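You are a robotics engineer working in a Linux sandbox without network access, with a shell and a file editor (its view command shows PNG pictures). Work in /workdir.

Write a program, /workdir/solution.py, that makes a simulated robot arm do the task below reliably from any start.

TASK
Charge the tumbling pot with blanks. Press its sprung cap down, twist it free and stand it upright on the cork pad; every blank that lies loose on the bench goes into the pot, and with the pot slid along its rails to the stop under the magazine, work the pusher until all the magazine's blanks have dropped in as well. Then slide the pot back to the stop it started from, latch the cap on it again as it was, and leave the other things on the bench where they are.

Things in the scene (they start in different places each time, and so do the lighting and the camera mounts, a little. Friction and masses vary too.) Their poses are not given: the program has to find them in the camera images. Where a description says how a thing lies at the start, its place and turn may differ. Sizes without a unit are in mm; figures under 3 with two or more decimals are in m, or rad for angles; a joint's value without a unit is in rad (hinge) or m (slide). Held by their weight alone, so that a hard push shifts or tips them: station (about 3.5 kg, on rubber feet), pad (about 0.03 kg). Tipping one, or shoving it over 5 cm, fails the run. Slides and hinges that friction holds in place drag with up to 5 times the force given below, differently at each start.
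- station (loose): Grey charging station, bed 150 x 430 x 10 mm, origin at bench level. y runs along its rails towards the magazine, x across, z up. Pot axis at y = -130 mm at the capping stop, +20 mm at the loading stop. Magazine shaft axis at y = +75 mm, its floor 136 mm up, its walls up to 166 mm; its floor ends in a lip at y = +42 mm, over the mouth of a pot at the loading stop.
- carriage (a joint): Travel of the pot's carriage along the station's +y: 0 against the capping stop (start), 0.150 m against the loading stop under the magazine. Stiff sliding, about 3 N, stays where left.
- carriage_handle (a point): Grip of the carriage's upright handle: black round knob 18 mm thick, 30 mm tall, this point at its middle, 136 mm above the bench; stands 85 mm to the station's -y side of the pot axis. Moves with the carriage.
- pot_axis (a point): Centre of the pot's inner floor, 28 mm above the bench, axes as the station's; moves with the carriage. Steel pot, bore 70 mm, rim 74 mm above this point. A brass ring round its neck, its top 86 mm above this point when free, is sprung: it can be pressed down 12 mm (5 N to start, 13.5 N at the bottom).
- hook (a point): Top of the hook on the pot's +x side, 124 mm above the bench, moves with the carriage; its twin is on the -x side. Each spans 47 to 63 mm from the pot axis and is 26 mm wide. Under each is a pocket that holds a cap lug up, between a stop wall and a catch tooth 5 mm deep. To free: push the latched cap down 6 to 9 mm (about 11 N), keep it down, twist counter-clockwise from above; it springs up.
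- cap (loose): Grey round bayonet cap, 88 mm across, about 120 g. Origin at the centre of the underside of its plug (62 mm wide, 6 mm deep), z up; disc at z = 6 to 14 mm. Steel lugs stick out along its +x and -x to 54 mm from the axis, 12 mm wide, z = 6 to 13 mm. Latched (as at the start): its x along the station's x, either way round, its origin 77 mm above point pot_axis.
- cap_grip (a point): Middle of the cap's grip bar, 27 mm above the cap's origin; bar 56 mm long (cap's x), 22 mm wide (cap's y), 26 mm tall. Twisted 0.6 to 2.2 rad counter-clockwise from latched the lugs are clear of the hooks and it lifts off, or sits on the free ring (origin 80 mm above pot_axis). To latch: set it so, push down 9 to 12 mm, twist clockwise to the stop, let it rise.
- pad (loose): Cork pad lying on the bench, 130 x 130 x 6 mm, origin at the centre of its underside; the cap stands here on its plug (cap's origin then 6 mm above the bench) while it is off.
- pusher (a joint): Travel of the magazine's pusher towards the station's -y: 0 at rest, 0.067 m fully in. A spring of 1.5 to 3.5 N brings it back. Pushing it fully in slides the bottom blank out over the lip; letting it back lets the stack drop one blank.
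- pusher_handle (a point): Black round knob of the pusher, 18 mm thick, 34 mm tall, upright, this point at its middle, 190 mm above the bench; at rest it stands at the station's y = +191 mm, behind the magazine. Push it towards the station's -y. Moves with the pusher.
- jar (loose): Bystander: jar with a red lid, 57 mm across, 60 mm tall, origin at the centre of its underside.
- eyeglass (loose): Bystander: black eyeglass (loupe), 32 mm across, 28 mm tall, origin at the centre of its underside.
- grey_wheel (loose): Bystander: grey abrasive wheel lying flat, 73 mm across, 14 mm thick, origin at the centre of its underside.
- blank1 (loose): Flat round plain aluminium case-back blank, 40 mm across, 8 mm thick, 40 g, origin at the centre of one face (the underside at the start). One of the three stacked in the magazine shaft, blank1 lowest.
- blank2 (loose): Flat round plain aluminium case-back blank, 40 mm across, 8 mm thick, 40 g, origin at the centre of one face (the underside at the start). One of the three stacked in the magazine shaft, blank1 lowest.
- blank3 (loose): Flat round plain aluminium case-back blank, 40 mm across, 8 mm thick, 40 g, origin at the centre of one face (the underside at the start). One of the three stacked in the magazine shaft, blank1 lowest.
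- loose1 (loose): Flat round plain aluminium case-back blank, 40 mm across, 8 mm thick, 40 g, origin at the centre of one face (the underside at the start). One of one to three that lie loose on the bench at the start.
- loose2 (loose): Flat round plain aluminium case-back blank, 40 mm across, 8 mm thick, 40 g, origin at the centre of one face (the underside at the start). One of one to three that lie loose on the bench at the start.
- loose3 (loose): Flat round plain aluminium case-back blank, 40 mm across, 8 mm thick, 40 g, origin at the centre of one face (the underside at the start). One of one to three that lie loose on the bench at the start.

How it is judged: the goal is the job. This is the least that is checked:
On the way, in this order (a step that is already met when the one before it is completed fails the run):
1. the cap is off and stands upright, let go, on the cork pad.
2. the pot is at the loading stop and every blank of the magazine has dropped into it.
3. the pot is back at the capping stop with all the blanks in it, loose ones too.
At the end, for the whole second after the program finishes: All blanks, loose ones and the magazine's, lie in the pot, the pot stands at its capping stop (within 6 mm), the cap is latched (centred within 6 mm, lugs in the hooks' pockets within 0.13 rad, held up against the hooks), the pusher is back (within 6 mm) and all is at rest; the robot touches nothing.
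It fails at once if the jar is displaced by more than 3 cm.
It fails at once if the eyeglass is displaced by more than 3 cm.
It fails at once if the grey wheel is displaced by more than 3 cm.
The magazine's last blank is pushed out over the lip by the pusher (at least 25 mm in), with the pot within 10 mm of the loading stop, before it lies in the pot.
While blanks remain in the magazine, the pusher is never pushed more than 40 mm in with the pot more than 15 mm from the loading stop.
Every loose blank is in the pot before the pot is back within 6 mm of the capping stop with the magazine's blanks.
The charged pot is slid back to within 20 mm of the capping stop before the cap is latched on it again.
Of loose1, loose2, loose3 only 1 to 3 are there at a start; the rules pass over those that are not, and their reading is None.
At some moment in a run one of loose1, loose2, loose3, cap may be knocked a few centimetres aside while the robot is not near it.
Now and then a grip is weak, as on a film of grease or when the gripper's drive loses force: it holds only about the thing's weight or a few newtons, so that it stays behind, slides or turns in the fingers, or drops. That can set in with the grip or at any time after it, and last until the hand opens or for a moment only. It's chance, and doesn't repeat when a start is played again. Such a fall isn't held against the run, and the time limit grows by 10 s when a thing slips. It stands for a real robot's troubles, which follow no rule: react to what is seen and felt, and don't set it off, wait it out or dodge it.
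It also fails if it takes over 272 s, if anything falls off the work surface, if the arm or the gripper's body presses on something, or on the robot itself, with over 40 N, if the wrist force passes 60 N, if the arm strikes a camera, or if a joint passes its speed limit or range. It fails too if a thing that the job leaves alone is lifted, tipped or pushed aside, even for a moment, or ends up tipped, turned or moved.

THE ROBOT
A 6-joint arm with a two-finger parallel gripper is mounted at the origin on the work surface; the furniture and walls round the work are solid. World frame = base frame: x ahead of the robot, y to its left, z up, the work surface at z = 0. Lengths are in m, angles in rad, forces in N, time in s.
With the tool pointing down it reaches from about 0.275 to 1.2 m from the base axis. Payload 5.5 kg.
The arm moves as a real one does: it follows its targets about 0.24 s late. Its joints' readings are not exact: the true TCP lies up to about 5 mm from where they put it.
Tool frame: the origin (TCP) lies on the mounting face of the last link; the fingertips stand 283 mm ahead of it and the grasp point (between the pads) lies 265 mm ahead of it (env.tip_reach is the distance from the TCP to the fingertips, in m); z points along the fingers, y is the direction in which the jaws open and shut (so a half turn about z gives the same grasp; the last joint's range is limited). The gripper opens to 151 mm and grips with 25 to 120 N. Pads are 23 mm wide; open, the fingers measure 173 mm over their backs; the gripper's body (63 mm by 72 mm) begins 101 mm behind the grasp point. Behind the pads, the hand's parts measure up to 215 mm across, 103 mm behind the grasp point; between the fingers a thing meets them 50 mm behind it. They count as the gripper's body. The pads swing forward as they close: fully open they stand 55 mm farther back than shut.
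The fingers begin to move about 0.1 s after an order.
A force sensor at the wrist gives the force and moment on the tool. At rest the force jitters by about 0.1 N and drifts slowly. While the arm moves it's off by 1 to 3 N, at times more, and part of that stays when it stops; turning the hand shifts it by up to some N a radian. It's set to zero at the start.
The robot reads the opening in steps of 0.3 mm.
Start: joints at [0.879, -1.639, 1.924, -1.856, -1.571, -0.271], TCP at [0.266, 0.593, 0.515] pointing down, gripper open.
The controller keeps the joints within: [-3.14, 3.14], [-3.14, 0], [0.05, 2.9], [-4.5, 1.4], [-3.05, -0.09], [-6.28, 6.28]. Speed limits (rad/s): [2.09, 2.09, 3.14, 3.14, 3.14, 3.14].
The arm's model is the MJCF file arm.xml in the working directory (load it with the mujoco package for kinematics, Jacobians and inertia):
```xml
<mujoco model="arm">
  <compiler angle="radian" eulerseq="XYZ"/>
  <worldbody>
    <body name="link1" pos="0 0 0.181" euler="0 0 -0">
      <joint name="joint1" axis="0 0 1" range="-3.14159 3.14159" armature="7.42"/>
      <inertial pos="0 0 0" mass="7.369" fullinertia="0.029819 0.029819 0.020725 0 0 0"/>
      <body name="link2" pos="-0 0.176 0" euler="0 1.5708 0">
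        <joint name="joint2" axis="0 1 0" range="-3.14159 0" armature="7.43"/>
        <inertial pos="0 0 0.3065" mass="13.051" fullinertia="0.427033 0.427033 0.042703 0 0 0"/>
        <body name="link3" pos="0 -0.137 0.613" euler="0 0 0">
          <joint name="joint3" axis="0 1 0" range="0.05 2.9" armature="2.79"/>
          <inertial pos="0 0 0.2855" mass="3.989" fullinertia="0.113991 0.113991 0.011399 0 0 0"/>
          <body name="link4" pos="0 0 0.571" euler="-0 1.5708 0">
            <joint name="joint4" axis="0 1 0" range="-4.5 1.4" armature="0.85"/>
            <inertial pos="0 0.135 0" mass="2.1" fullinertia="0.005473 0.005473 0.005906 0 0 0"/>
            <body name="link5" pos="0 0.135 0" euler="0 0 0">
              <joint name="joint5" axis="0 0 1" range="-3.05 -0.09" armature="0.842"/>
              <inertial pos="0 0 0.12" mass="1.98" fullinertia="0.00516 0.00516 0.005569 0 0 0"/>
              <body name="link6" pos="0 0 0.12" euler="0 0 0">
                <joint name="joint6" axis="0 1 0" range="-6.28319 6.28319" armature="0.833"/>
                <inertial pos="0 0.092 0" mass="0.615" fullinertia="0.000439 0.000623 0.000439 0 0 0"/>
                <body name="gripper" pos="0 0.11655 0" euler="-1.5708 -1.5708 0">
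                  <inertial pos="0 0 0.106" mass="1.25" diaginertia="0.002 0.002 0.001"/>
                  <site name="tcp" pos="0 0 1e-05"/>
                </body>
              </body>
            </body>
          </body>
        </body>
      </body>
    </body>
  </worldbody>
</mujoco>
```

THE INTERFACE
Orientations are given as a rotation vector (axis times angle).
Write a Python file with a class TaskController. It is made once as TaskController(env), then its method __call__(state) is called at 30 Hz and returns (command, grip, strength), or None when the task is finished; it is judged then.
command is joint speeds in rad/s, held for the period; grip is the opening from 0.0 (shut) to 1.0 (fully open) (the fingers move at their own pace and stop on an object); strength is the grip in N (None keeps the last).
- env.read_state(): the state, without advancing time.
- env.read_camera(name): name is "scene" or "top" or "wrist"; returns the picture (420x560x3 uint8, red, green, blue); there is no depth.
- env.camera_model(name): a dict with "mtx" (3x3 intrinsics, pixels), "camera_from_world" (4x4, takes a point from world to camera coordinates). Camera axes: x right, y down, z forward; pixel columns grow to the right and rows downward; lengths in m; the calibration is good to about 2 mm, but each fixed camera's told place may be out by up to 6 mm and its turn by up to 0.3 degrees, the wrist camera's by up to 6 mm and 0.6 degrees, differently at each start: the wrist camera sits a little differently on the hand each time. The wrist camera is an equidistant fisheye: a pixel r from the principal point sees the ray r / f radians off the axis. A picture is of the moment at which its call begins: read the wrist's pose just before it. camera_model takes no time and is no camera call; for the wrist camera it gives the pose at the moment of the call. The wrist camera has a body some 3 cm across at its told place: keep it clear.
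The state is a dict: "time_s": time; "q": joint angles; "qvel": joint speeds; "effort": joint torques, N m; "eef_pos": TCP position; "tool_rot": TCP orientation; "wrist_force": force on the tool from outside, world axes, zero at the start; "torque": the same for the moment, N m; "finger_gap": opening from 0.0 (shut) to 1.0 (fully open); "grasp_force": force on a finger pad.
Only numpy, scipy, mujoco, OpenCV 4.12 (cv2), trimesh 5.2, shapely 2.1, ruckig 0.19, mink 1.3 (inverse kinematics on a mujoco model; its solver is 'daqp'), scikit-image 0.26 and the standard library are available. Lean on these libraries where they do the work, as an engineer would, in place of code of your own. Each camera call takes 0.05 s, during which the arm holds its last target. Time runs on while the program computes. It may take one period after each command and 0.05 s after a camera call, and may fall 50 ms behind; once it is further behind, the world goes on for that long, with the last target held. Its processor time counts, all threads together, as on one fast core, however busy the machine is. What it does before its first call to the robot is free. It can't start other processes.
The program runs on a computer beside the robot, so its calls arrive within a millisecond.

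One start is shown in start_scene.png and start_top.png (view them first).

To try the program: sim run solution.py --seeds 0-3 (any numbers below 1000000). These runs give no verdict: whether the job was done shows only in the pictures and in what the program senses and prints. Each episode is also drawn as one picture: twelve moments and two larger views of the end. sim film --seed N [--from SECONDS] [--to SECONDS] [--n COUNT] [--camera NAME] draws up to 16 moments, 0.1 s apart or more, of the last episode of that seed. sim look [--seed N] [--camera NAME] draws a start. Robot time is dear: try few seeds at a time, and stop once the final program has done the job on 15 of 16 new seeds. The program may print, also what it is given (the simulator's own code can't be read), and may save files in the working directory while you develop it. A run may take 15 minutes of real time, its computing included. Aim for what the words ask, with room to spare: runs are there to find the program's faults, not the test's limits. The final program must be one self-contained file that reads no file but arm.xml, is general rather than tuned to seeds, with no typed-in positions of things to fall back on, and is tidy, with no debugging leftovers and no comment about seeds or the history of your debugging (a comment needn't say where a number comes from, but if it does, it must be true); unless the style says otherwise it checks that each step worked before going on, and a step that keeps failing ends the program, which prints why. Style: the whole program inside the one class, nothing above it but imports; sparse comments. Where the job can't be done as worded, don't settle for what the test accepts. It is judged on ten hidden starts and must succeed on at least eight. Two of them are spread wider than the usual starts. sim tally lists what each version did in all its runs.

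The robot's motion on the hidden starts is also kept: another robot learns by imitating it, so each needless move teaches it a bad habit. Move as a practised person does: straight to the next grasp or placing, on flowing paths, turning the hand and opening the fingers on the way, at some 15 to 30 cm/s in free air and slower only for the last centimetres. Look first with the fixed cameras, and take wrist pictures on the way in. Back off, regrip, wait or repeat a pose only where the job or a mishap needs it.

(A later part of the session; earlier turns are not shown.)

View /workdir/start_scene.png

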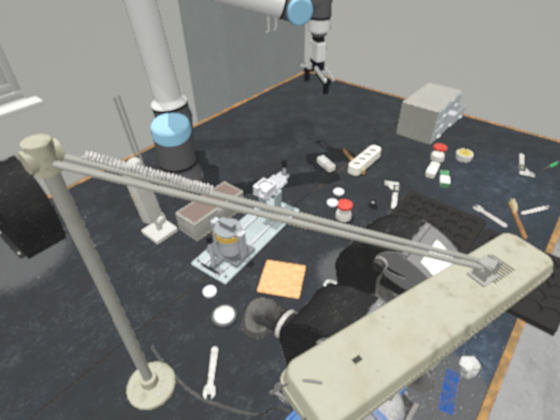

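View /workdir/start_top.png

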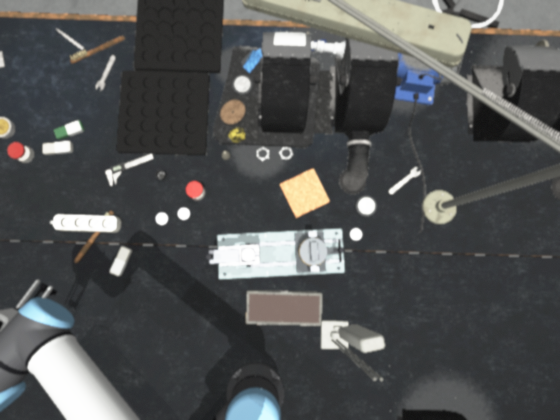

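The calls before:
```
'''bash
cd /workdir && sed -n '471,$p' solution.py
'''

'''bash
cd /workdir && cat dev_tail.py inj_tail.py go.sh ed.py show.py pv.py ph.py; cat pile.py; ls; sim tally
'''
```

```text
    def here(self):
        tool = self.tool(self.state["q"] + self.bias_in_use)
        tips = tool[:3, 3] + self.env.tip_reach * tool[:3, 2]
        yaw = (np.arctan2(tool[0, 1], -tool[1, 1]) - self.goal[3] + np.pi) % (2 * np.pi) - np.pi + self.goal[3]
        return np.array([*tips, yaw, -np.arcsin(tool[2, 0])])

    def joints_for(self, pose):
        turn = self.attitude(pose)
        place = pose[:3] - self.env.tip_reach * turn[:, 2]
        q, jacobian = self.q + self.bias_in_use, np.zeros((6, 6))
        for _ in range(3):
            tool = self.tool(q)
            mujoco.mj_comPos(self.model, self.data)
            mujoco.mj_jacSite(self.model, self.data, jacobian[:3], jacobian[3:], 0)
            error = np.r_[place - tool[:3, 3], Rotation.from_matrix(turn @ tool[:3, :3].T).as_rotvec()]
            q = q + np.linalg.solve(jacobian, error)
        return q - self.bias_in_use

    # ---- motion

    def servo(self):
        """Smooths the queued path and leads it by the arm's lag."""
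        if self.queue:
            self.goal = self.queue.popleft()
        self.recent = np.vstack([self.recent[1:], self.goal])
        before, self.smoothed = self.smoothed, self.blend @ self.recent
        self.bias_in_use += 0.15 * (self.bias - self.bias_in_use)
        target = self.joints_for(self.smoothed + (self.smoothed - before) * self.SERVO_LAG / self.DT)
        speeds = (target - self.q) / self.DT
        speeds /= max(1.0, np.max(np.abs(speeds) / self.JOINT_SPEED))
        self.q = self.q + speeds * self.DT
        return speeds

    def halt(self):
        self.queue.clear()
        self.goal = np.r_[self.here()[:4], self.goal[4]]
        self.recent[:] = self.goal

    def nudge(self, step):
        step = np.r_[step, 0, 0]
        self.goal, self.smoothed, self.recent = self.goal + step, self.smoothed + step, self.recent + step
        self.queue = deque(pose + step for pose in self.queue)

    def path_left(self):
        return self.lengths(np.vstack([self.goal, *self.queue]))[-1]

    def lengths(self, path):
        return np.r_[0, np.cumsum(np.linalg.norm(np.diff(path, axis=0) * self.METRIC, axis=1))]

    def plan(self, corners, speed=CRUISE, end_speed=None, bend=0.04, creep=0.0):
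        """Queues a path through the corners, rounded off, slowing down towards its end."""
        corners = np.vstack([self.goal, corners])
        legs = np.diff(self.lengths(corners)) + 1e-9
        path, u = [corners[:1]], np.linspace(0, 1, 7)[:, None]
        for a, b, c, before, after in zip(corners, corners[1:], corners[2:], legs, legs[1:]):
            start, end = b + (a - b) * min(0.5, bend / before), b + (c - b) * min(0.5, bend / after)
            path.append((1 - u) ** 2 * start + 2 * u * (1 - u) * b + u ** 2 * end)
        path = np.vstack(path + [corners[-1:]])
        along = self.lengths(path)
        end_speed = end_speed or speed
        pace, done, stops = self.lengths(self.recent[-2:])[-1] / self.DT, 0.0, []
        while done <= along[-1]:
            braking = np.sqrt(end_speed ** 2 + self.ACCEL * max(along[-1] - done - creep - 0.15 * end_speed, 0))
            pace = min(speed, pace + 2 * self.ACCEL * self.DT, braking)
            done += pace * self.DT
            stops.append(done)
        self.queue = deque(np.stack([np.interp(stops, along, column) for column in path.T], -1))

    def retarget(self, change):
        """Bends the rest of the queued path to a slightly different end."""
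        change = np.r_[change, np.zeros(5 - len(change))]
        path = np.vstack([self.goal, *self.queue])
        along = self.lengths(path)
        share = np.minimum(along / (0.6 * along[-1] + 1e-9), 1)
        self.queue = deque(path[1:] + share[1:, None] * change)

    def follow(self, until=0.0, alarm=None):
        """Runs until so much of the path is left; True if the alarm cut it short."""
        while self.queue and self.path_left() >= until:
            if alarm and alarm():
                self.queue.clear()
                return True
            yield
        return False

    def move(self, corners, speed, end_speed=None):
        self.plan(corners, speed, end_speed)
        yield from self.follow()

    def finish(self, within, alarm=None, stop_dead=False):
        """Runs until the hand has come to the path's end; True if the alarm cut it short."""
        for _ in range(len(self.queue) + 15):
            if alarm and alarm():
                self.queue.clear()
                if stop_dead:
                    self.halt()
                return True
            if not self.queue and np.linalg.norm((self.here() - self.goal) * self.METRIC) < within:
                break
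            yield
        return False

    @staticmethod
    def wait(periods):
        for _ in range(periods):
            yield

    # ---- keeping clear

    def hand_points(self, poses, gap, load=None):
        """Points on the underside of the fingers, links, body, wrist, camera and load."""
        half = gap / 2
        tips = self.LINK - np.sqrt(self.LINK ** 2 - half ** 2)
        layers = [(0.012, half + 0.010, tips), (0.012, half + 0.020, tips + 0.035),
                  (0.021, half + 0.033, tips + 0.058), (0.034, 0.037, 0.118), (0.042, 0.042, 0.16)]
        points = [(x * u, y * v, -height) for x, y, height in layers for u in (-1, 1) for v in (-1, -0.4, 0.4, 1)]
        points += [(0, side * y, -height) for _, y, height in layers for side in (-1, 1)]
        points += [self.mount[:3, 3] + (x, y, 0.02 - self.env.tip_reach) for x in (-0.02, 0.02) for y in (-0.02, 0.02)]
        if load:
            radius, depth = load
            points += [(radius * np.cos(a), radius * np.sin(a), depth) for a in np.arange(12) * np.pi / 6]
        return poses[:, None, :3] + np.array(points) @ self.attitude(poses).transpose(0, 2, 1)

    def surroundings(self, points, clutter_height=0.07):
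        """Each point's level distance from each obstacle, and their heights; the five flat ones come first."""
        pot, handle = self.POT_Y + self.carriage, self.HANDLE_Y + self.carriage
        # x, y, half width, half length, corner radius, height, in the station's frame
        boxes = [(*self.to_station(np.r_[self.pad, 0])[:2], 0, 0, 0.068, self.PAD_Z),
                 (0, self.BED_Y, 0.075, 0.215, 0, 0.010), (0, pot, 0.067, 0.050, 0, 0.024),
                 (0.035, self.BED_Y, 0.006, 0.200, 0, 0.016), (-0.035, self.BED_Y, 0.006, 0.200, 0, 0.016),
                 (0, pot, 0, 0, 0.046, self.RING_Z), (0, pot, 0.063, 0.013, 0, 0.124),
                 (0, handle, 0, 0, 0.009, 0.151), (0, 0.105, 0.036, 0.066, 0, 0.166),
                 (0, 0.18, 0.022, 0.024, 0, 0.160), (0, self.PUSHER_Y, 0, 0, 0.009, 0.207)]
        boxes += [(*self.to_station(blank)[:2], 0, 0, self.BLANK_R, blank[2]) for blank in self.blanks[1:]]
        if self.cap is not None:
            x, y, z = self.to_station(self.cap)
            boxes += [(x, y, 0, 0, 0.05, z + self.CAP_TOP), (x, y, 0, 0, 0.03, z + 0.04)]
        boxes = np.array(boxes)
        local = self.to_station(points)
        dx = np.abs(local[..., :1] - boxes[:, 0]) - boxes[:, 2]
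        dy = np.abs(local[..., 1:2] - boxes[:, 1]) - boxes[:, 3]
        spread = np.sqrt(np.maximum(dx, 0) ** 2 + np.maximum(dy, 0) ** 2) + np.minimum(np.maximum(dx, dy), 0)
        cells = self.apply(self.clutter.to_map, points)
        clutter = self.sample(self.clutter.distance, cells[..., 1::-1])
        return (np.dstack([spread - boxes[:, 4], clutter, self.FAR_SIDE - points[..., 0]]),
                np.r_[boxes[:, 5], clutter_height, 0.3])

    def clearest(self, poses, gap, above):
        """Which hand pose best keeps off the obstacles taller than the height given, with little turning."""
        points = self.hand_points(poses, gap)
        spread, top = self.surroundings(points)
        room = np.where(top > above, np.maximum(spread, points[..., 2:] - top), 1).min(axis=1)
        crowding = (np.clip(1 - room / 0.016, 0, 5) ** 2).sum(axis=1)
        turning = np.abs(poses[:, 3] - self.station[2]) + np.abs(poses[:, 3] - self.goal[3]) * 1.1
        return np.argmin(crowding + 0.03 * turning + 1.5 * np.abs(poses[:, 4]))

    def support(self, place, reach):
        """The height of the low, flat thing that lies within reach of the place, if any."""
        spread, top = self.surroundings(place[None, None])
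        flat = np.s_[:5]
        return top[flat][spread[0, 0, flat] < reach].max(initial=0)

    def route(self, end, gap, load=None, rise=0.03, dip=0.03, ground=0.0):
        """Corners of the shortest arc that leaves and arrives upright and clears what lies between."""
        start, u = self.goal, np.linspace(0, 1, 21)[:, None]
        chord = end[:2] - start[:2]
        if np.linalg.norm(chord) < 0.006 and abs(end[3] - start[3]) < 0.3 and start[2] < end[2] + 0.02:
            return [end + [0, 0, ground / 2, 0, 0], end]
        if self.queue:
            rise = -0.03
        best = None
        for bulge in (0, 0.15, -0.15, 0.28, -0.28):
            path = start + u * (end - start)
            path[:, :2] += bulge * 4 * u * (1 - u) * [-chord[1], chord[0]]
            path[:, 2] = 0
            points = self.hand_points(path, gap, load)
            spread, top = self.surroundings(points, 0.105)
            floor = np.where(spread < 0.012, top + 0.016 - points[..., 2:], ground).max(axis=(1, 2))
            floor[0], floor[-1] = max(floor[0], start[2] + rise), max(floor[-1], end[2] + dip)
            path[:, 2] = self.arch(floor)
            path = np.vstack([path, end])
            length = self.lengths(np.vstack([start, path]))[-1]
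            if best is None or length < best[0] - 0.01:
                best = length, path
        return best[1]

    @staticmethod
    def arch(floor):
        """The lowest concave profile over the heights given."""
        index = np.arange(len(floor))
        hull = []
        for i in index:
            while len(hull) > 1 and ((floor[hull[-1]] - floor[hull[-2]]) * (i - hull[-2])
                                     <= (floor[i] - floor[hull[-2]]) * (hull[-1] - hull[-2])):
                hull.pop()
            hull.append(i)
        return np.interp(index, hull, floor[hull])

    # ---- pictures

    def shoot(self, name):
        q = np.array(self.env.read_state()["q"])
        camera = self.env.camera_model(name)
        colour = self.env.read_camera(name).astype(np.float32)
        pose = np.linalg.inv(camera["camera_from_world"])
        if name == "top":
            pose = self.top_shift @ pose
        elif self.mount is not None:
            pose = self.tool(q + self.bias) @ self.mount
        grey = cv2.cvtColor(colour, cv2.COLOR_RGB2GRAY)
        return SimpleNamespace(q=q, colour=colour, grey=grey, pose=pose, mtx=camera["mtx"], fisheye=name == "wrist")

    @staticmethod
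    def project(view, points, pose=None):
        pose = view.pose if pose is None else pose
        local = (points - pose[:3, 3]) @ pose[:3, :3]
        if view.fisheye:
            off = np.sqrt(local[..., :1] ** 2 + local[..., 1:2] ** 2) + 1e-12
            scale = np.arctan2(off, local[..., 2:]) / off
        else:
            scale = 1 / local[..., 2:]
        return local[..., :2] * scale * np.diag(view.mtx)[:2] + view.mtx[:2, 2]

    @staticmethod
    def sample(image, pixels):
        return cv2.remap(image, pixels.astype(np.float32), None, cv2.INTER_LINEAR, borderMode=cv2.BORDER_REPLICATE)

    def in_view(self, place):
        """Whether the wrist camera sees the place and its surroundings, clear of the fingers."""
        pose = self.tool(self.state["q"] + self.bias) @ self.mount
        x, y, z = (place[:3] - pose[:3, 3]) @ pose[:3, :3]
        return abs(x) < 0.7 * z and -0.7 * z + 0.08 < y < 0.15 * z

    def flatten(self, view, image, centre, half, cell):
        """The picture laid on the level plane through the centre, and each cell's place."""
        steps = [np.arange(-round(h / cell), round(h / cell) + 1) * cell for h in half]
        grid = np.empty((len(steps[0]), len(steps[1]), 3))
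        grid[..., 0], grid[..., 1], grid[..., 2] = centre[0] + steps[0][:, None], centre[1] + steps[1], centre[2]
        return self.sample(image, self.project(view, grid)), grid

    @staticmethod
    def circle(radius, z, count):
        """An outline is its points and, stacked under them, points a little farther along it."""
        angles = np.arange(count) * 2 * np.pi / count + [[0], [0.01]]
        return np.stack([radius * np.cos(angles), radius * np.sin(angles), np.full_like(angles, z)], -1)

    @staticmethod
    def line(a, b, count):
        return np.add(a, ((np.arange(count) + [[0.5], [0.51]]) / count)[..., None] * np.subtract(b, a))

    def contrasts(self, image, outlines, apart):
        """The relative fall in brightness across each point of many projected outlines."""
        across = (outlines[:, 1] - outlines[:, 0])[..., ::-1] * [-1, 1]
        across *= apart / np.linalg.norm(across, axis=-1, keepdims=True)
        left, right = (self.sample(image, outlines[:, 0] + side * across) for side in (-1, 1))
        return (left - right) / (left + right + 20)

    def find_edges(self, image, outline, reach, contrast):
        """The best edge across each outline point: in grey, bright to its left; in colour, any."""
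        pixels, along = outline[0], outline[1] - outline[0]
        along /= np.linalg.norm(along, axis=1, keepdims=True) + 1e-12
        normal = along[:, ::-1] * [-1, 1]
        steps = np.arange(-reach - 2, reach + 2.1, 0.5)
        cuts = pixels[:, None] + steps[:, None] * normal[:, None]
        profile = np.atleast_3d(sum(self.sample(image, cuts + side * along[:, None]) for side in (-1, 0, 1)) / 3)
        fall, slope = profile[:, :-4] - profile[:, 4:], -np.diff(profile, axis=1)
        if image.ndim == 3:
            fall, slope = np.abs(fall), np.abs(slope)
        strength = (fall / (profile[:, :-4] + profile[:, 4:] + 20)).mean(axis=2)[:, 2:-2]
        rows, peak = np.arange(len(pixels))[:, None], strength.argmax(axis=1)[:, None]
        near = peak + np.arange(8)
        weight = np.maximum(slope.mean(axis=2)[rows, near], 1e-6) ** 1.5
        offset = (weight * (steps[near] + 0.25)).sum(axis=1) / weight.sum(axis=1)
        inside = np.all((pixels > 3) & (pixels < np.array(image.shape[1::-1]) - 4), axis=1)
        return pixels + offset[:, None] * normal, normal, inside & (strength.max(axis=1) > contrast)

    def fit(self, images, outlines, guess, spread, reaches, contrast=0.1):
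        """Robustly fits outlines(x), one per image, to the edges; returns x and each point's miss."""
        guess, spread = np.array(guess, float), np.array(spread, float)
        x = np.zeros(len(guess))
        for reach in reaches:
            drawn = outlines(guess + x * spread)
            found = [self.find_edges(image, outline, reach, contrast) for image, outline in zip(images, drawn)]
            edge, normal, valid = (np.concatenate(part) for part in zip(*found))

            def misses(curves):
< truncated lines 287-367 >
...(view, self.apply(self.frame(x[:3]), shape), pose(view, x))
                    for view, shape in zip(views, shapes)]

        x, miss = self.fit([view.colour[..., 2].copy() for view in views], outlines, np.r_[self.station, self.bias[1:]],
                           [0.01, 0.01, 0.015, 0.002, 0.002, 0.003, 0.003, 0.01], (7, 4, 2, 2))
        if np.mean(miss < 1) < 0.25:
            raise self.Failure("the wrist camera does not show the station where it was seen from above")
        self.station, self.bias = x[:3], np.r_[0, x[3:]]
        for view in views:
            view.pose = pose(view, x)

    def track_station(self, view, carriage):
        """Measures the station's place afresh, and the carriage's by the pot's brass ring."""
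        eye = self.to_station(view.pose[:3, 3])
        bed = self.bed_outline(eye)
        station, miss = self.fit([view.grey], lambda x: [self.project(view, self.apply(self.frame(x), bed))],
                                 self.snap_to_bed(view), (0.005, 0.005, 0.02), (7, 4, 2))
        if np.mean(miss < 1) > 0.2:
            self.station = station
        outer, inner = self.circle(0.045, self.RING_Z, 60), self.circle(0.0405, self.RING_Z, 60)[::-1]
        near = outer[0, :, :2] @ (eye[:2] - [0, self.POT_Y + carriage]) > 0.045 ** 2
        ring = np.concatenate([outer[:, ~near], inner[:, near]], axis=1) + [0, self.POT_Y, 0]
        brass = np.maximum(self.warmth(view.colour) - 0.1, 0) * 200

        def drawn(travel):
            return self.project(view, self.apply(self.frame(self.station), ring + [0, travel, 0]))

        travels = np.arange(-0.004, self.TRAVEL + 0.005, 0.002)
        falls = self.contrasts(brass, np.stack([drawn(travel) for travel in travels]), 2)
        travel, miss = self.fit([brass], lambda x: [drawn(x[0])], [travels[falls.sum(axis=1).argmax()]], [0.003], (3, 2))
        if np.mean(miss < 1.5) < 0.15:
            raise self.Failure("the pot is not to be seen on its rails")
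        self.carriage = travel[0]

    # ---- finding things

    @staticmethod
    def warmth(colour):
        """Near zero for steel and grey paint, well above it for cork and brass."""
        return (colour[..., 0] - colour[..., 2]) / (colour[..., 0] + colour[..., 2] + 20)

    def find_station(self, view):
        cell = 0.006
        image, grid = self.flatten(view, np.minimum(np.log(view.grey + 10), 5.2), (0.55, 0, 0.01), (0.5, 0.5), cell)
        image = np.maximum(image - np.median(image), 0)
        middle, best = (len(image) - 1) / 2, (-np.inf,)
        for yaw in np.radians(np.arange(-90, 90, 4)):
            turn = cv2.getRotationMatrix2D((middle, middle), -np.degrees(yaw), 1)
            turned = cv2.warpAffine(image, turn, image.shape)
            inner, outer = (cv2.blur(turned, size, borderType=cv2.BORDER_CONSTANT) for size in ((71, 25), (79, 33)))
            _, score, _, spot = cv2.minMaxLoc(inner - outer)
            if score > best[0]:
                column, row = cv2.invertAffineTransform(turn) @ [*spot, 1]
                best = score, grid[0, 0, :2] + cell * np.array([row, column]), yaw
        _, centre, yaw = best

        def shade(place, xs, ys, z):
            spots = np.array([[(x, y, z) for x in xs] for y in ys])
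            return np.log(self.sample(view.grey, self.project(view, self.apply(self.frame(place), spots))) + 10).mean()

        def likeness(place):
            """The carriage is darker than the bed, and the pale pusher hangs over the bed's end."""
            beside = (-0.055, -0.05, 0.05, 0.055)
            return (shade(place, (-0.015, 0.015), (0.18, 0.19), 0.14)
                    - shade(place, beside, self.POT_Y + np.array([-0.04, -0.03, 0.03, 0.04]), 0.025))

        ways = [np.r_[centre + self.BED_Y * np.array([np.sin(a), -np.cos(a)]), a]
                for a in (yaw, yaw - np.copysign(np.pi, yaw))]
        place = max(ways, key=likeness)
        bed = self.bed_outline(np.array([0, 0, 1.0]))
        place, miss = self.fit([view.grey], lambda x: [self.project(view, self.apply(self.frame(x), bed))],
                               place, (0.01, 0.01, 0.05), (5, 3, 2), 0.06)
        if np.mean(miss < 2) < 0.5:
            raise self.Failure("the station is not to be seen")
        return place

    def find_pad(self, view):
        cell = 0.003
        image, grid = self.flatten(view, view.colour, (*self.station[:2], self.PAD_Z), (0.4, 0.5), cell)
        cork = cv2.inRange(cv2.cvtColor(image.astype(np.uint8), cv2.COLOR_RGB2HSV), (8, 60, 90), (32, 255, 255))
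        cork = cv2.morphologyEx(cork, cv2.MORPH_OPEN, np.ones((5, 5), np.uint8))
        blobs, _ = cv2.findContours(cork, cv2.RETR_EXTERNAL, cv2.CHAIN_APPROX_SIMPLE)
        for blob in sorted(blobs, key=cv2.contourArea, reverse=True):
            (column, row), size, _ = cv2.minAreaRect(blob)
            if np.all(np.abs(np.array(size) * cell - 0.13) < 0.025):
                centre = grid[0, 0] + cell * np.array([row, column, 0])
                self.unmap(centre, 0.078)
                return centre[:2]
        raise self.Failure("the cork pad is not to be seen")

    def map_clutter(self, view):
        """Maps the distance to whatever stands out from the bench, other than the station."""
        cell = 0.003
        image, grid = self.flatten(view, view.grey, (*self.station[:2], 0.015), (0.36, 0.68), cell)
        level = np.log(image + 10)
        rough = cv2.morphologyEx(cv2.GaussianBlur(level, (0, 0), 0.7), cv2.MORPH_GRADIENT, np.ones((3, 3), np.uint8))
        raised = cv2.morphologyEx(cv2.GaussianBlur(level, (0, 0), 1.5), cv2.MORPH_TOPHAT, np.ones((51, 51), np.uint8))
        busy = (rough > 0.22) | (raised > 0.33) & (level > np.median(level) + 0.25)
        local = self.to_station(grid)
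        busy &= (np.abs(local[..., 0]) > 0.088) | (local[..., 1] < -0.26) | (local[..., 1] > 0.2)
        busy &= (np.abs(local[..., 0]) > 0.045) | (local[..., 1] < 0) | (local[..., 1] > 0.25)
        to_map = np.diag([1 / cell, 1 / cell, 1, 1])
        to_map[:2, 3] = -grid[0, 0, :2] / cell
        busy = cv2.morphologyEx(busy.astype(np.uint8), cv2.MORPH_CLOSE, np.ones((5, 5), np.uint8))
        self.clutter = SimpleNamespace(busy=busy, to_map=to_map, cell=cell)
        self.measure_map()

    def measure_map(self):
        solid = cv2.morphologyEx(self.clutter.busy, cv2.MORPH_OPEN, np.ones((3, 3), np.uint8))
        self.clutter.distance = self.clutter.cell * cv2.distanceTransform(1 - solid, cv2.DIST_L2, 5)

    def unmap(self, place, radius):
        """Takes a thing of the job off the clutter map, if it lay there when the map was made."""
        cell = self.apply(self.clutter.to_map, place)[1::-1]
        if self.sample(self.clutter.busy, cell[None, None]).all():
            cv2.circle(self.clutter.busy, [round(c) for c in cell], round(radius / self.clutter.cell), 0, -1)
            self.measure_map()

    def ring_votes(self, view, image, centre, half, radius, full):
        """How much of a circle's edge shows round each cell near the centre."""
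        cell, band = 0.002, 0.004
        rim = round((radius + band) / cell)
        image, grid = self.flatten(view, image, centre, np.add(half, rim * cell), cell)
        level = np.log(image + 10)
        rows, columns = np.subtract(level.shape[:2], 2 * rim)
        votes = np.zeros((rows, columns), np.float32)
        inner, outer = (rim + np.round(self.circle(r / cell, 0, 24)[0, :, :2]).astype(int)
                        for r in (radius - band, radius + band))
        for (a, b), (c, d) in zip(inner, outer):
            fall = level[a:a + rows, b:b + columns] - level[c:c + rows, d:d + columns]
            votes += np.clip(fall if fall.ndim == 2 else np.abs(fall).max(axis=2), 0, full)
        return votes / (24 * full), grid[rim:-rim, rim:-rim]

    def find_discs(self, view, centre, half, contrast):
        """Centres of the blank-sized pale discs on the level plane round about the centre."""
        votes, grid = self.ring_votes(view, view.grey, centre, half, self.BLANK_R, 4 * contrast)
        votes = cv2.GaussianBlur(votes, (0, 0), 1)
        peaks = (votes > 0.55) & (votes == cv2.dilate(votes, np.ones((15, 15), np.uint8)))
        ring, discs = self.circle(self.BLANK_R, 0, 32), []
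        for spot in grid[peaks][np.argsort(-votes[peaks])][:10]:
            heights = spot[2] - 0.004 * (ring[0] @ (view.pose[:3, 3] - spot) > 0)
            x, miss = self.fit([view.grey], lambda x: [self.project(view, ring * x[2] + np.c_[[x[:2]] * 32, heights])],
                               (*spot[:2], 1), (0.004, 0.004, 0.15), (4, 3), contrast)
            place = np.r_[x[:2], spot[2]]
            face, around = self.shades(view, place), self.shades(view, place, (1.35,))
            pixel = np.linalg.norm(place - view.pose[:3, 3]) / view.mtx[0, 0]
            is_round = np.mean(miss * pixel < 0.0017) > 0.75 and abs(x[2] - 1) * self.BLANK_R < 0.001 + pixel
            is_solid = np.percentile(face, 10) > max(0.3 * face.max(), (0.8 + 8 * contrast) * np.percentile(around, 25))
            on_hand = view.fisheye and self.project(view, place)[1] > view.mtx[1, 2] + 0.08 * view.mtx[1, 1]
            if is_round and is_solid and not on_hand and all(np.linalg.norm(place - d) > 0.02 for d in discs):
                discs.append(place)
        return discs

    def shades(self, view, place, radii=(0.1, 0.4, 0.7)):
        """The picture's brightness on rings round a blank's place, their radii relative to its own."""
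        rings = np.stack([self.circle(radius * self.BLANK_R, 0, 16)[0] for radius in radii])
        return self.sample(view.grey, self.project(view, place + rings))

    def note_blanks(self, view, fallen_at=None, known_only=False):
        """Brings the list of loose blanks up to date with a picture; returns the known ones it shows."""
        def on_bed(place):
            x, y, _ = self.to_station(place)
            return abs(x) < 0.085 and abs(y - self.BED_Y) < 0.225

        discs = self.find_discs(view, self.station_pose(self.BED_Y, self.BLANK_H), (0.3, 0.62), 0.12)
        discs = [disc for disc in discs if not on_bed(disc)]
        if fallen_at is not None and view.fisheye:
            faint = self.find_discs(view, np.r_[fallen_at[:2], 0.02], (0.16, 0.16), 0.02)
            discs += [disc for disc in faint if on_bed(disc) and not self.seen_in_pot(view, disc)]
        discs = [self.along_ray(view, disc, self.support(disc, 0) + self.BLANK_H) for disc in discs]
        shown = []
        for disc in discs:
            shade = self.shades(view, disc).mean()
            same = [b for b in self.blanks if np.linalg.norm(b - disc) < 0.025] or [
                b for b in self.blanks if np.linalg.norm(b - disc) < 0.12
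                and self.shades(view, b).max() < 0.6 * shade]
            if same:
                same[0][:] = disc
                shown.append(same[0])
            elif not known_only:
                self.blanks.append(disc)
                self.unmap(disc, 0.036)
        return shown

    @staticmethod
    def along_ray(view, place, z):
        eye = view.pose[:3, 3]
        return np.r_[eye[:2] + (place[:2] - eye[:2]) * (z - eye[2]) / (place[2] - eye[2]), z]

    def seen_in_pot(self, view, place):
        mouth = self.station_pose(self.POT_Y + self.carriage, self.RING_Z)[:3]
        return np.linalg.norm(self.along_ray(view, place, self.RING_Z) - mouth) < 0.045

    def blank_in_shaft(self, view):
        """Whether a blank rides on the tongue of the pusher, which is in."""
        # Its edge shows against the tongue in the three corners of the shaft that the hand leaves free.
        arcs = self.circle(self.BLANK_R, 0, 72)[:, np.r_[9:16, 56:63, 44:51]]
        spots = np.array([(x, self.SHAFT_Y + y, z) for x in np.linspace(-0.003, 0.003, 7)
                          for y in np.linspace(-0.004, 0.004, 9) for z in (0.151, 0.159)])
        drawn = self.project(view, self.apply(self.frame(self.station), arcs + spots[:, None, None]))
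        shown = self.contrasts(view.grey, drawn, 1.2).reshape(len(spots), 3, -1) > 0.015
        return shown.mean(axis=2).min(axis=1).max() > 0.8

    def cap_outline(self):
        """The rim, then the lugs' and the bar's top edges, in the cap's frame."""
        marks = []
        for s in (1, -1):
            marks += [self.line((s * 0.046, y, 0.013), (s * 0.054, y, 0.013), 4) for y in (-0.006, 0.006)]
            marks += [self.line((s * 0.054, -0.006, 0.013), (s * 0.054, 0.006, 0.013), 4),
                      self.line((s * 0.028, -0.01, 0.04), (s * 0.028, 0.01, 0.04), 4),
                      self.line((-0.026, s * 0.011, 0.04), (0.026, s * 0.011, 0.04), 8)]
        return self.circle(self.CAP_R, self.CAP_TOP, 60), np.concatenate(marks, axis=1)

    def cap_scores(self, view, outline, poses):
        drawn = np.stack([self.apply(self.frame(pose[[0, 1, 3]]), outline) + [0, 0, pose[2]] for pose in poses])
        falls = np.abs(self.contrasts(view.colour, self.project(view, drawn), 1.2)).max(axis=2)
        return np.clip(falls / 0.12, 0, 1).mean(axis=1)

    def find_cap(self, view, near, half):
        """The cap's pose if it stands round about the pose given, else None."""
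        top = [0, 0, self.CAP_TOP]
        votes, grid = self.ring_votes(view, view.colour, near[:3] + top, (half, half), self.CAP_R, 0.4)
        centre = grid.reshape(-1, 3)[cv2.GaussianBlur(votes, (0, 0), 1).argmax()] - top
        rim, marks = self.cap_outline()
        centre, miss = self.fit([view.colour], lambda x: [self.project(view, rim + x)],
                                centre, (0.004, 0.004, 0.004 if view.fisheye else 0.0001), (6, 3, 2), 0.04)
        face = self.sample(view.colour, self.project(view, centre + rim * [[[0.6, 0.6, 1]], [[0.86, 0.86, 1]]]))
        if np.mean(miss < 1.2) < 0.45 or np.mean(self.warmth(face) > 0.2) > 0.08:
            return None
        floor = self.support(centre, 0.04)
        if centre[2] < floor + 0.008:
            centre = self.along_ray(view, centre + top, floor + self.CAP_TOP) - top
        poses = np.array([(*centre, near[3] + turn, 0) for turn in np.linspace(-np.pi / 2, np.pi / 2, 157)])
        return poses[self.cap_scores(view, marks, poses).argmax()]

    def cap_slide(self, view, hang):
        """How far the cap has slid in the fingers from hanging centred so far below them."""
        tool = self.tool(view.q + self.bias)
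        held = np.r_[tool[:3, 3] + (self.env.tip_reach + hang) * tool[:3, 2], np.arctan2(tool[1, 0], tool[0, 0])]
        outline = np.concatenate(self.cap_outline(), axis=1)
        outline = outline[:, outline[0, :, 0] > 0.005]
        slides = np.array([(*tool[:2, 0] * along, -down, 0) for down in np.arange(0, 0.022, 0.0015)
                           for along in np.arange(-0.008, 0.0081, 0.0005)])
        scores = self.cap_scores(view, outline, held + slides)
        unmoved = np.linalg.norm(slides, axis=1) < 0.0017
        return slides[scores.argmax(), :3] if scores.max() > scores[unmoved].max() + 0.15 else np.zeros(3)
```

```text


import pickle as _pk, time as _tm, sys as _sys, traceback as _tb
_Base = TaskController
class TaskController(_Base):
    def __init__(s, env):
        s.log=[]; s.pics=[]; s.last=None; s.ev=[]
        super().__init__(env)
        s.tag='%d'%(abs(env.camera_model('top')['camera_from_world'][2,3])*1e6%1e6)
        print('tag',s.tag)
    def where(s):
        g=s.job;n=[]
        while g is not None and g.gi_frame is not None:
            n.append(g.gi_code.co_name); g=g.gi_yieldfrom
        return n[1:]
    def shoot(s,name):
        v=super().shoot(name)
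        s.pics.append(dict(t=s.state['time_s'],name=name,q=v.q,pose=v.pose,mtx=v.mtx,rgb=v.colour.astype(np.uint8),by=_sys._getframe(1).f_code.co_name,station=s.station,cap=None if s.cap is None else s.cap.copy(),bias=s.bias,mount=s.mount,gap=s.gap(),carriage=s.carriage))
        return v
    def __call__(s,st):
        try: r=super().__call__(st)
        except Exception:
            print(_tb.format_exc()); r=None
        w=s.where() if r is not None else []
        s.log.append(dict(st=st,here=s.here(),goal=s.goal.copy(),w=w,open=s.opening,cmd=None if r is None else r[0]))
        if r is None or np.linalg.norm(st['wrist_force'])>48:
            _pk.dump(dict(log=s.log,pics=s.pics,station=s.station,bias=s.bias,mount=s.mount,pad=s.pad),open('d/run_%s.pkl'%s.tag,'wb'))
        if r is None:
            print('weak',[(round(b['st']['time_s'],1),b['w'][1] if len(b['w'])>1 else '') for a,b in zip(s.log,s.log[1:]) if a['st']['grasp_force']>25>b['st']['grasp_force'] and b['open']==0 and a['open']==0],'late',[(round(a['st']['time_s'],1),round(b['st']['time_s']-a['st']['time_s'],2)) for a,b in zip(s.log[1:],s.log[2:]) if b['st']['time_s']-a['st']['time_s']>.09])
        return r
    def say(s,*a): print('%.1f'%s.state['time_s'],*a)
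    def track_station(s,v,c):
        old=s.station.copy(); super().track_station(v,c); s.say('track: moved',((s.station-old)*1e3).round(1),'carriage %.1f hand %.1f'%(s.carriage*1e3,c*1e3))
    def cap_slide(s,v,h):
        r=super().cap_slide(v,h)
        if r.any(): s.say('cap slid',(r*1e3).round(1))
        return r
    def find_lost_blank(s,p,*a):
        s.say('LOST blank at',(s.to_station(p)*1e3).round()); r=yield from super().find_lost_blank(p,*a); s.say(" blanks",[(s.to_station(b)*1e3).round().tolist() for b in s.blanks]); return r
    def find_lost_cap(s,p):
        s.say('LOST cap at',(s.to_station(p)*1e3).round()); yield from super().find_lost_cap(p); s.say(' cap',(s.to_station(s.cap)*1e3).round(),round(s.cap_twist(),2))
    def grip(s,w):
        r=yield from super().grip(w)
        if not r: s.say('GRIP failed',w,round(s.gap(),4),round(s.state['grasp_force']))
        return r
    def twist_cap(s,w):
        r=yield from super().twist_cap(w)
        if not r: s.say('TWIST failed',round(s.cap_twist(),2))
        return r
    def let_cap_rise(s):
        r=yield from super().let_cap_rise()
        if not r: s.say('RISE failed')
        return r
    def approach(s,thing,*a):
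        b=thing.copy(); r=yield from super().approach(thing,*a)
        if np.linalg.norm((thing-b)[:2])>.004 or not r: s.say('approach: seen',r,'moved',((thing-b)*1e3).round())
        if s.queue and s.queue[-1][4]: s.say('tilted grasp',(s.to_station(thing)*1e3).round(),round(s.queue[-1][3]-s.station[2],2),s.queue[-1][4])
        return r
    def find_things(s):
        yield from super().find_things(); s.say('blanks',[(s.to_station(b)*1e3).round().tolist()[:2] for b in s.blanks],'pad',(s.to_station(np.r_[s.pad,0])*1e3).round()[:2])
    def blank_in_shaft(s,v):
        r=super().blank_in_shaft(v)
        s.say('shaft',r)
        return r
_B3=TaskController
class TaskController(_B3):
    def __call__(s,st):
        r=super().__call__(st)
        if r is None: return r
        if not hasattr(s,'inj'):
            s.inj={k:list(v) for k,v in _pk.load(open('d/inj.pkl','rb')).get(s.tag,{}).items()}; s.left=0; s.prev=None
        w=s.log[-1]['w']; kind=None
        if st['grasp_force']>20 and s.opening==0 and not s.left:
            dist=np.linalg.norm(s.here()[:2]-s.station_pose(s.POT_Y,0)[:2])*1e3; z=s.here()[2]
            if w[-2:]==['load_blank','finish'] and s.inj.get('b') and dist<s.inj['b'][0]: kind='b'
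            if 'carry_cap' in w and 'uncap' in w and s.inj.get('u') and dist>=s.inj['u'][0] and z>.125: kind='u'
            if 'carry_cap' in w and 'recap' in w and s.inj.get('r') and dist<s.inj['r'][0] and z>.04: kind='r'
            if kind: s.say('INJECT',kind,s.inj[kind].pop(0)); s.left=5; s.wide=st['finger_gap']+.035
        if s.left:
            s.left-=1
            return r[0],s.wide,r[2]
        return r
#!/bin/bash
# go.sh seeds [extra tail]
cat solution.py dev_tail.py $2 > dev.py
sim run dev.py --seeds $1 | tee last.txt
python - <<'P'
import re,os
t=open('last.txt').read()
for seed,tag in re.findall(r'seed (\d+): .*?tag (\d+)',t,re.S):
    if os.path.exists(f'd/run_{tag}.pkl'): os.replace(f'd/run_{tag}.pkl',f'd/r{seed}.pkl')
P
class Ed:
    def __init__(s):s.s=open('solution.py').read()
    def rep(s,a,b):
        assert s.s.count(a)==1,(a,s.s.count(a)); s.s=s.s.replace(a,b)
    def span(s,a,b,new):
        i=s.s.index(a);j=s.s.index(b,i+1);s.s=s.s[:i]+new+s.s[j:]
    def save(s):open('solution.py','w').write(s.s)
import pickle,sys,numpy as np
d=pickle.load(open(f'd/r{sys.argv[1]}.pkl','rb'));a,b=float(sys.argv[2]),float(sys.argv[3]);k=int(sys.argv[4]) if len(sys.argv)>4 else 1
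sx,sy,w=d['station'];c,s=np.cos(w),np.sin(w);Rm=np.array([[c,s,0],[-s,c,0],[0,0,1]])
for i,l in enumerate(d['log']):
    st=l['st'];t=st['time_s']
    if a<=t<=b and i%k==0:
        p=Rm@(l['here'][:3]-[sx,sy,0])*1e3;F=Rm@st['wrist_force']
        print('%.2f p %6.1f %6.1f %6.1f %6.3f F %5.1f %5.1f %5.1f Tz %5.2f gap %5.1f gf %3.0f %s'%(t,*p,l['here'][3]-w,*F,st['torque'][2],st['finger_gap']*151,st['grasp_force'],'/'.join(l['w'][-3:])))
from off import *
import sys
e,c=make();ims=[]
for a in sys.argv[1:]:
    s,r=a.split(':');d=load(s)
    for i in eval('np.r_['+r.replace('-',':')+']'):
        if i>=len(d['pics']):break
        p=d['pics'][i];im=p['rgb'][...,::-1].copy();cv2.putText(im,f"{s}:{i} {p['t']:.1f} {p['by']}",(0,14),0,.5,(0,255,255))
        if p['station'] is not None:
            c.station=p['station'];v=view(p)
            for u in c.project(v,c.apply(c.frame(c.station),c.bed_outline(np.array([0,0,1.]))[0])):cv2.circle(im,tuple(u.round().astype(int).tolist()),1,(0,0,255),-1)
        ims.append(im)
n=len(ims);ims+=[ims[0]*0]*2;cv2.imwrite('m.png',np.vstack([np.hstack(ims[i:i+3]) for i in range(0,n,3)]))
import pickle,sys,numpy as np
for s in sys.argv[1:]:
    d=pickle.load(open(f'd/r{s}.pkl','rb'));o=[]
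    for l in d['log']:
        w=([x for x in l['w'] if x not in('follow','wait','finish','move')] or [''])[-1];f=np.linalg.norm(l['st']['wrist_force'])
        if not o or o[-1][1]!=w:o.append([l['st']['time_s'],w,0])
        o[-1][2]=max(o[-1][2],f)
    print(s,', '.join('%.1f %s %.0f'%tuple(x) for x in o))
import mujoco,numpy as np,sys
from multiprocessing import Pool
def trial(a):
    v,seed,off=a;r=np.random.default_rng(seed);mu=r.uniform(.25,.8)
    walls=''.join(f'<geom type="box" size=".003 .006 .037" pos="{.038*np.cos(t)} {.02+.038*np.sin(t)} .065" euler="0 0 {t}"/><geom type="box" size=".00225 .006 .009" pos="{.04275*np.cos(t)} {.02+.04275*np.sin(t)} .105" euler="0 0 {t}"/>' for t in np.arange(24)*np.pi/12)
    B=lambda p:f'<body pos="{p[0]} {p[1]} {p[2]}"><freejoint/><geom type="cylinder" size=".02 .004" mass=".04"/></body>'
    j=lambda:r.normal(0,.0015)
    bl=''.join(B((j()+off[i][0],.02+j()+off[i][1],.033+.0085*i)) for i in range(len(off)))+''.join(B((j()*.3,.075+j()*.3,.1401+.0081*i)) for i in range(3))
    m=mujoco.MjModel.from_xml_string(f'''<mujoco><compiler angle="radian"/><option timestep=".002" cone="elliptic"><flag multiccd="enable"/></option><default><geom friction="{mu}" solref="{r.uniform(.004,.012)} {r.uniform(.6,1)}"/></default><worldbody><geom type="plane" size="1 1 1" pos="0 0 .028"/>{walls}
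    <geom type="box" size=".03 .06 .002" pos="0 .102 .134"/><geom type="box" size=".03 .003 .010" pos="0 .050 .156"/><geom type="box" size=".03 .003 .010" pos="0 .100 .156"/><geom type="box" size=".003 .03 .015" pos=".025 .072 .151"/><geom type="box" size=".003 .03 .015" pos="-.025 .072 .151"/>
    <body pos="0 .149 .1398"><joint type="slide" axis="0 -1 0" armature="10"/><geom type="box" size=".019 .05 .0033"/></body>{bl}</worldbody></mujoco>''');d=mujoco.MjData(m)
    for k in range(3):
        for sgn,vv in((1,v),(-1,.15)):
            for i in range(5000):
                rem=.066-d.qpos[0] if sgn>0 else d.qpos[0]
                if rem<=0:break
                d.qvel[0]=sgn*min(vv,np.sqrt(.02**2+.7*rem),.01+i*.0014);mujoco.mj_step(m,d)
            for i in range(170):d.qvel[0]=0;mujoco.mj_step(m,d)
    z=d.xpos[2:,2];c=np.abs(d.xmat[2:,8]);h=(z+.004*c+.02*np.sqrt(1-np.minimum(c,1)**2))*1e3-28;return h.max(),d.xpos[2+h.argmax(),1]*1e3-20
if __name__=='__main__':
  with Pool(4) as p:
    for off in eval(sys.argv[1]):
      for v in eval(sys.argv[2]):
        o=np.array(p.map(trial,[(v,s,np.array(off)*1e-3) for s in range(int(sys.argv[3]))]));h=o[:,0];print(off,v,np.percentile(h,[10,50,90,100]).round(),'blocked %.2f'%(h>68.5).mean(),'y of top',np.median(o[h>=np.median(h),1]).round(),flush=True)
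a1.py
a2.py
arm.xml
ba.py
ba2.py
d
dev.py
dev_tail.py
ed.py
g.py
go.sh
inj_tail.py
last.txt
lib.py
lk.py
lk2.py
looks
m.png
m0.png
m1.png
m2.png
m3.png
off.py
ph.py
pics
pile.py
probe0.py
probe1.py
probe_tail.py
pv.py
scene.png
show.py
solution.py
start_scene.png
start_top.png
t1.py
t2.py
t3.py
t4.py
t5.py
t6.py
t7.py
t8.py
t9.py
top.png
tri.py
wrist.png
z.png
z2.png
version 1, probe0.py: 1 runs, on seeds 0; peak wrist force 0 N, highest fall 0 mm, largest shift of a thing to be left alone 0 mm
version 2, probe1.py: 1 runs, on seeds 0; peak wrist force 1 N, highest fall 0 mm, largest shift of a thing to be left alone 0 mm
version 3, probe0.py: 24 runs, on seeds 0-23; peak wrist force 0 N, highest fall 0 mm, largest shift of a thing to be left alone 0 mm
version 4, dev.py: 1 runs, on seeds 0; peak wrist force 14 N, highest fall 0 mm, largest shift of a thing to be left alone 0 mm
version 5, dev.py: 3 runs, on seeds 0-2; peak wrist force 25 N, highest fall 56 mm, largest shift of a thing to be left alone 0 mm
version 6, dev.py: 4 runs, on seeds 2-5; peak wrist force 38 N, highest fall 72 mm, largest shift of a thing to be left alone 0 mm
version 7, dev.py: 4 runs, on seeds 14,18,21,28; peak wrist force 64 N, highest fall 64 mm, largest shift of a thing to be left alone 0 mm
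version 8, dev.py: 4 runs, on seeds 14,18,21,42; peak wrist force 27 N, highest fall 69 mm, largest shift of a thing to be left alone 0 mm
version 9, dev.py: 4 runs, on seeds 0-1,3-4; peak wrist force 62 N, highest fall 104 mm, largest shift of a thing to be left alone 0 mm
The program as it stands hasn't run.
```

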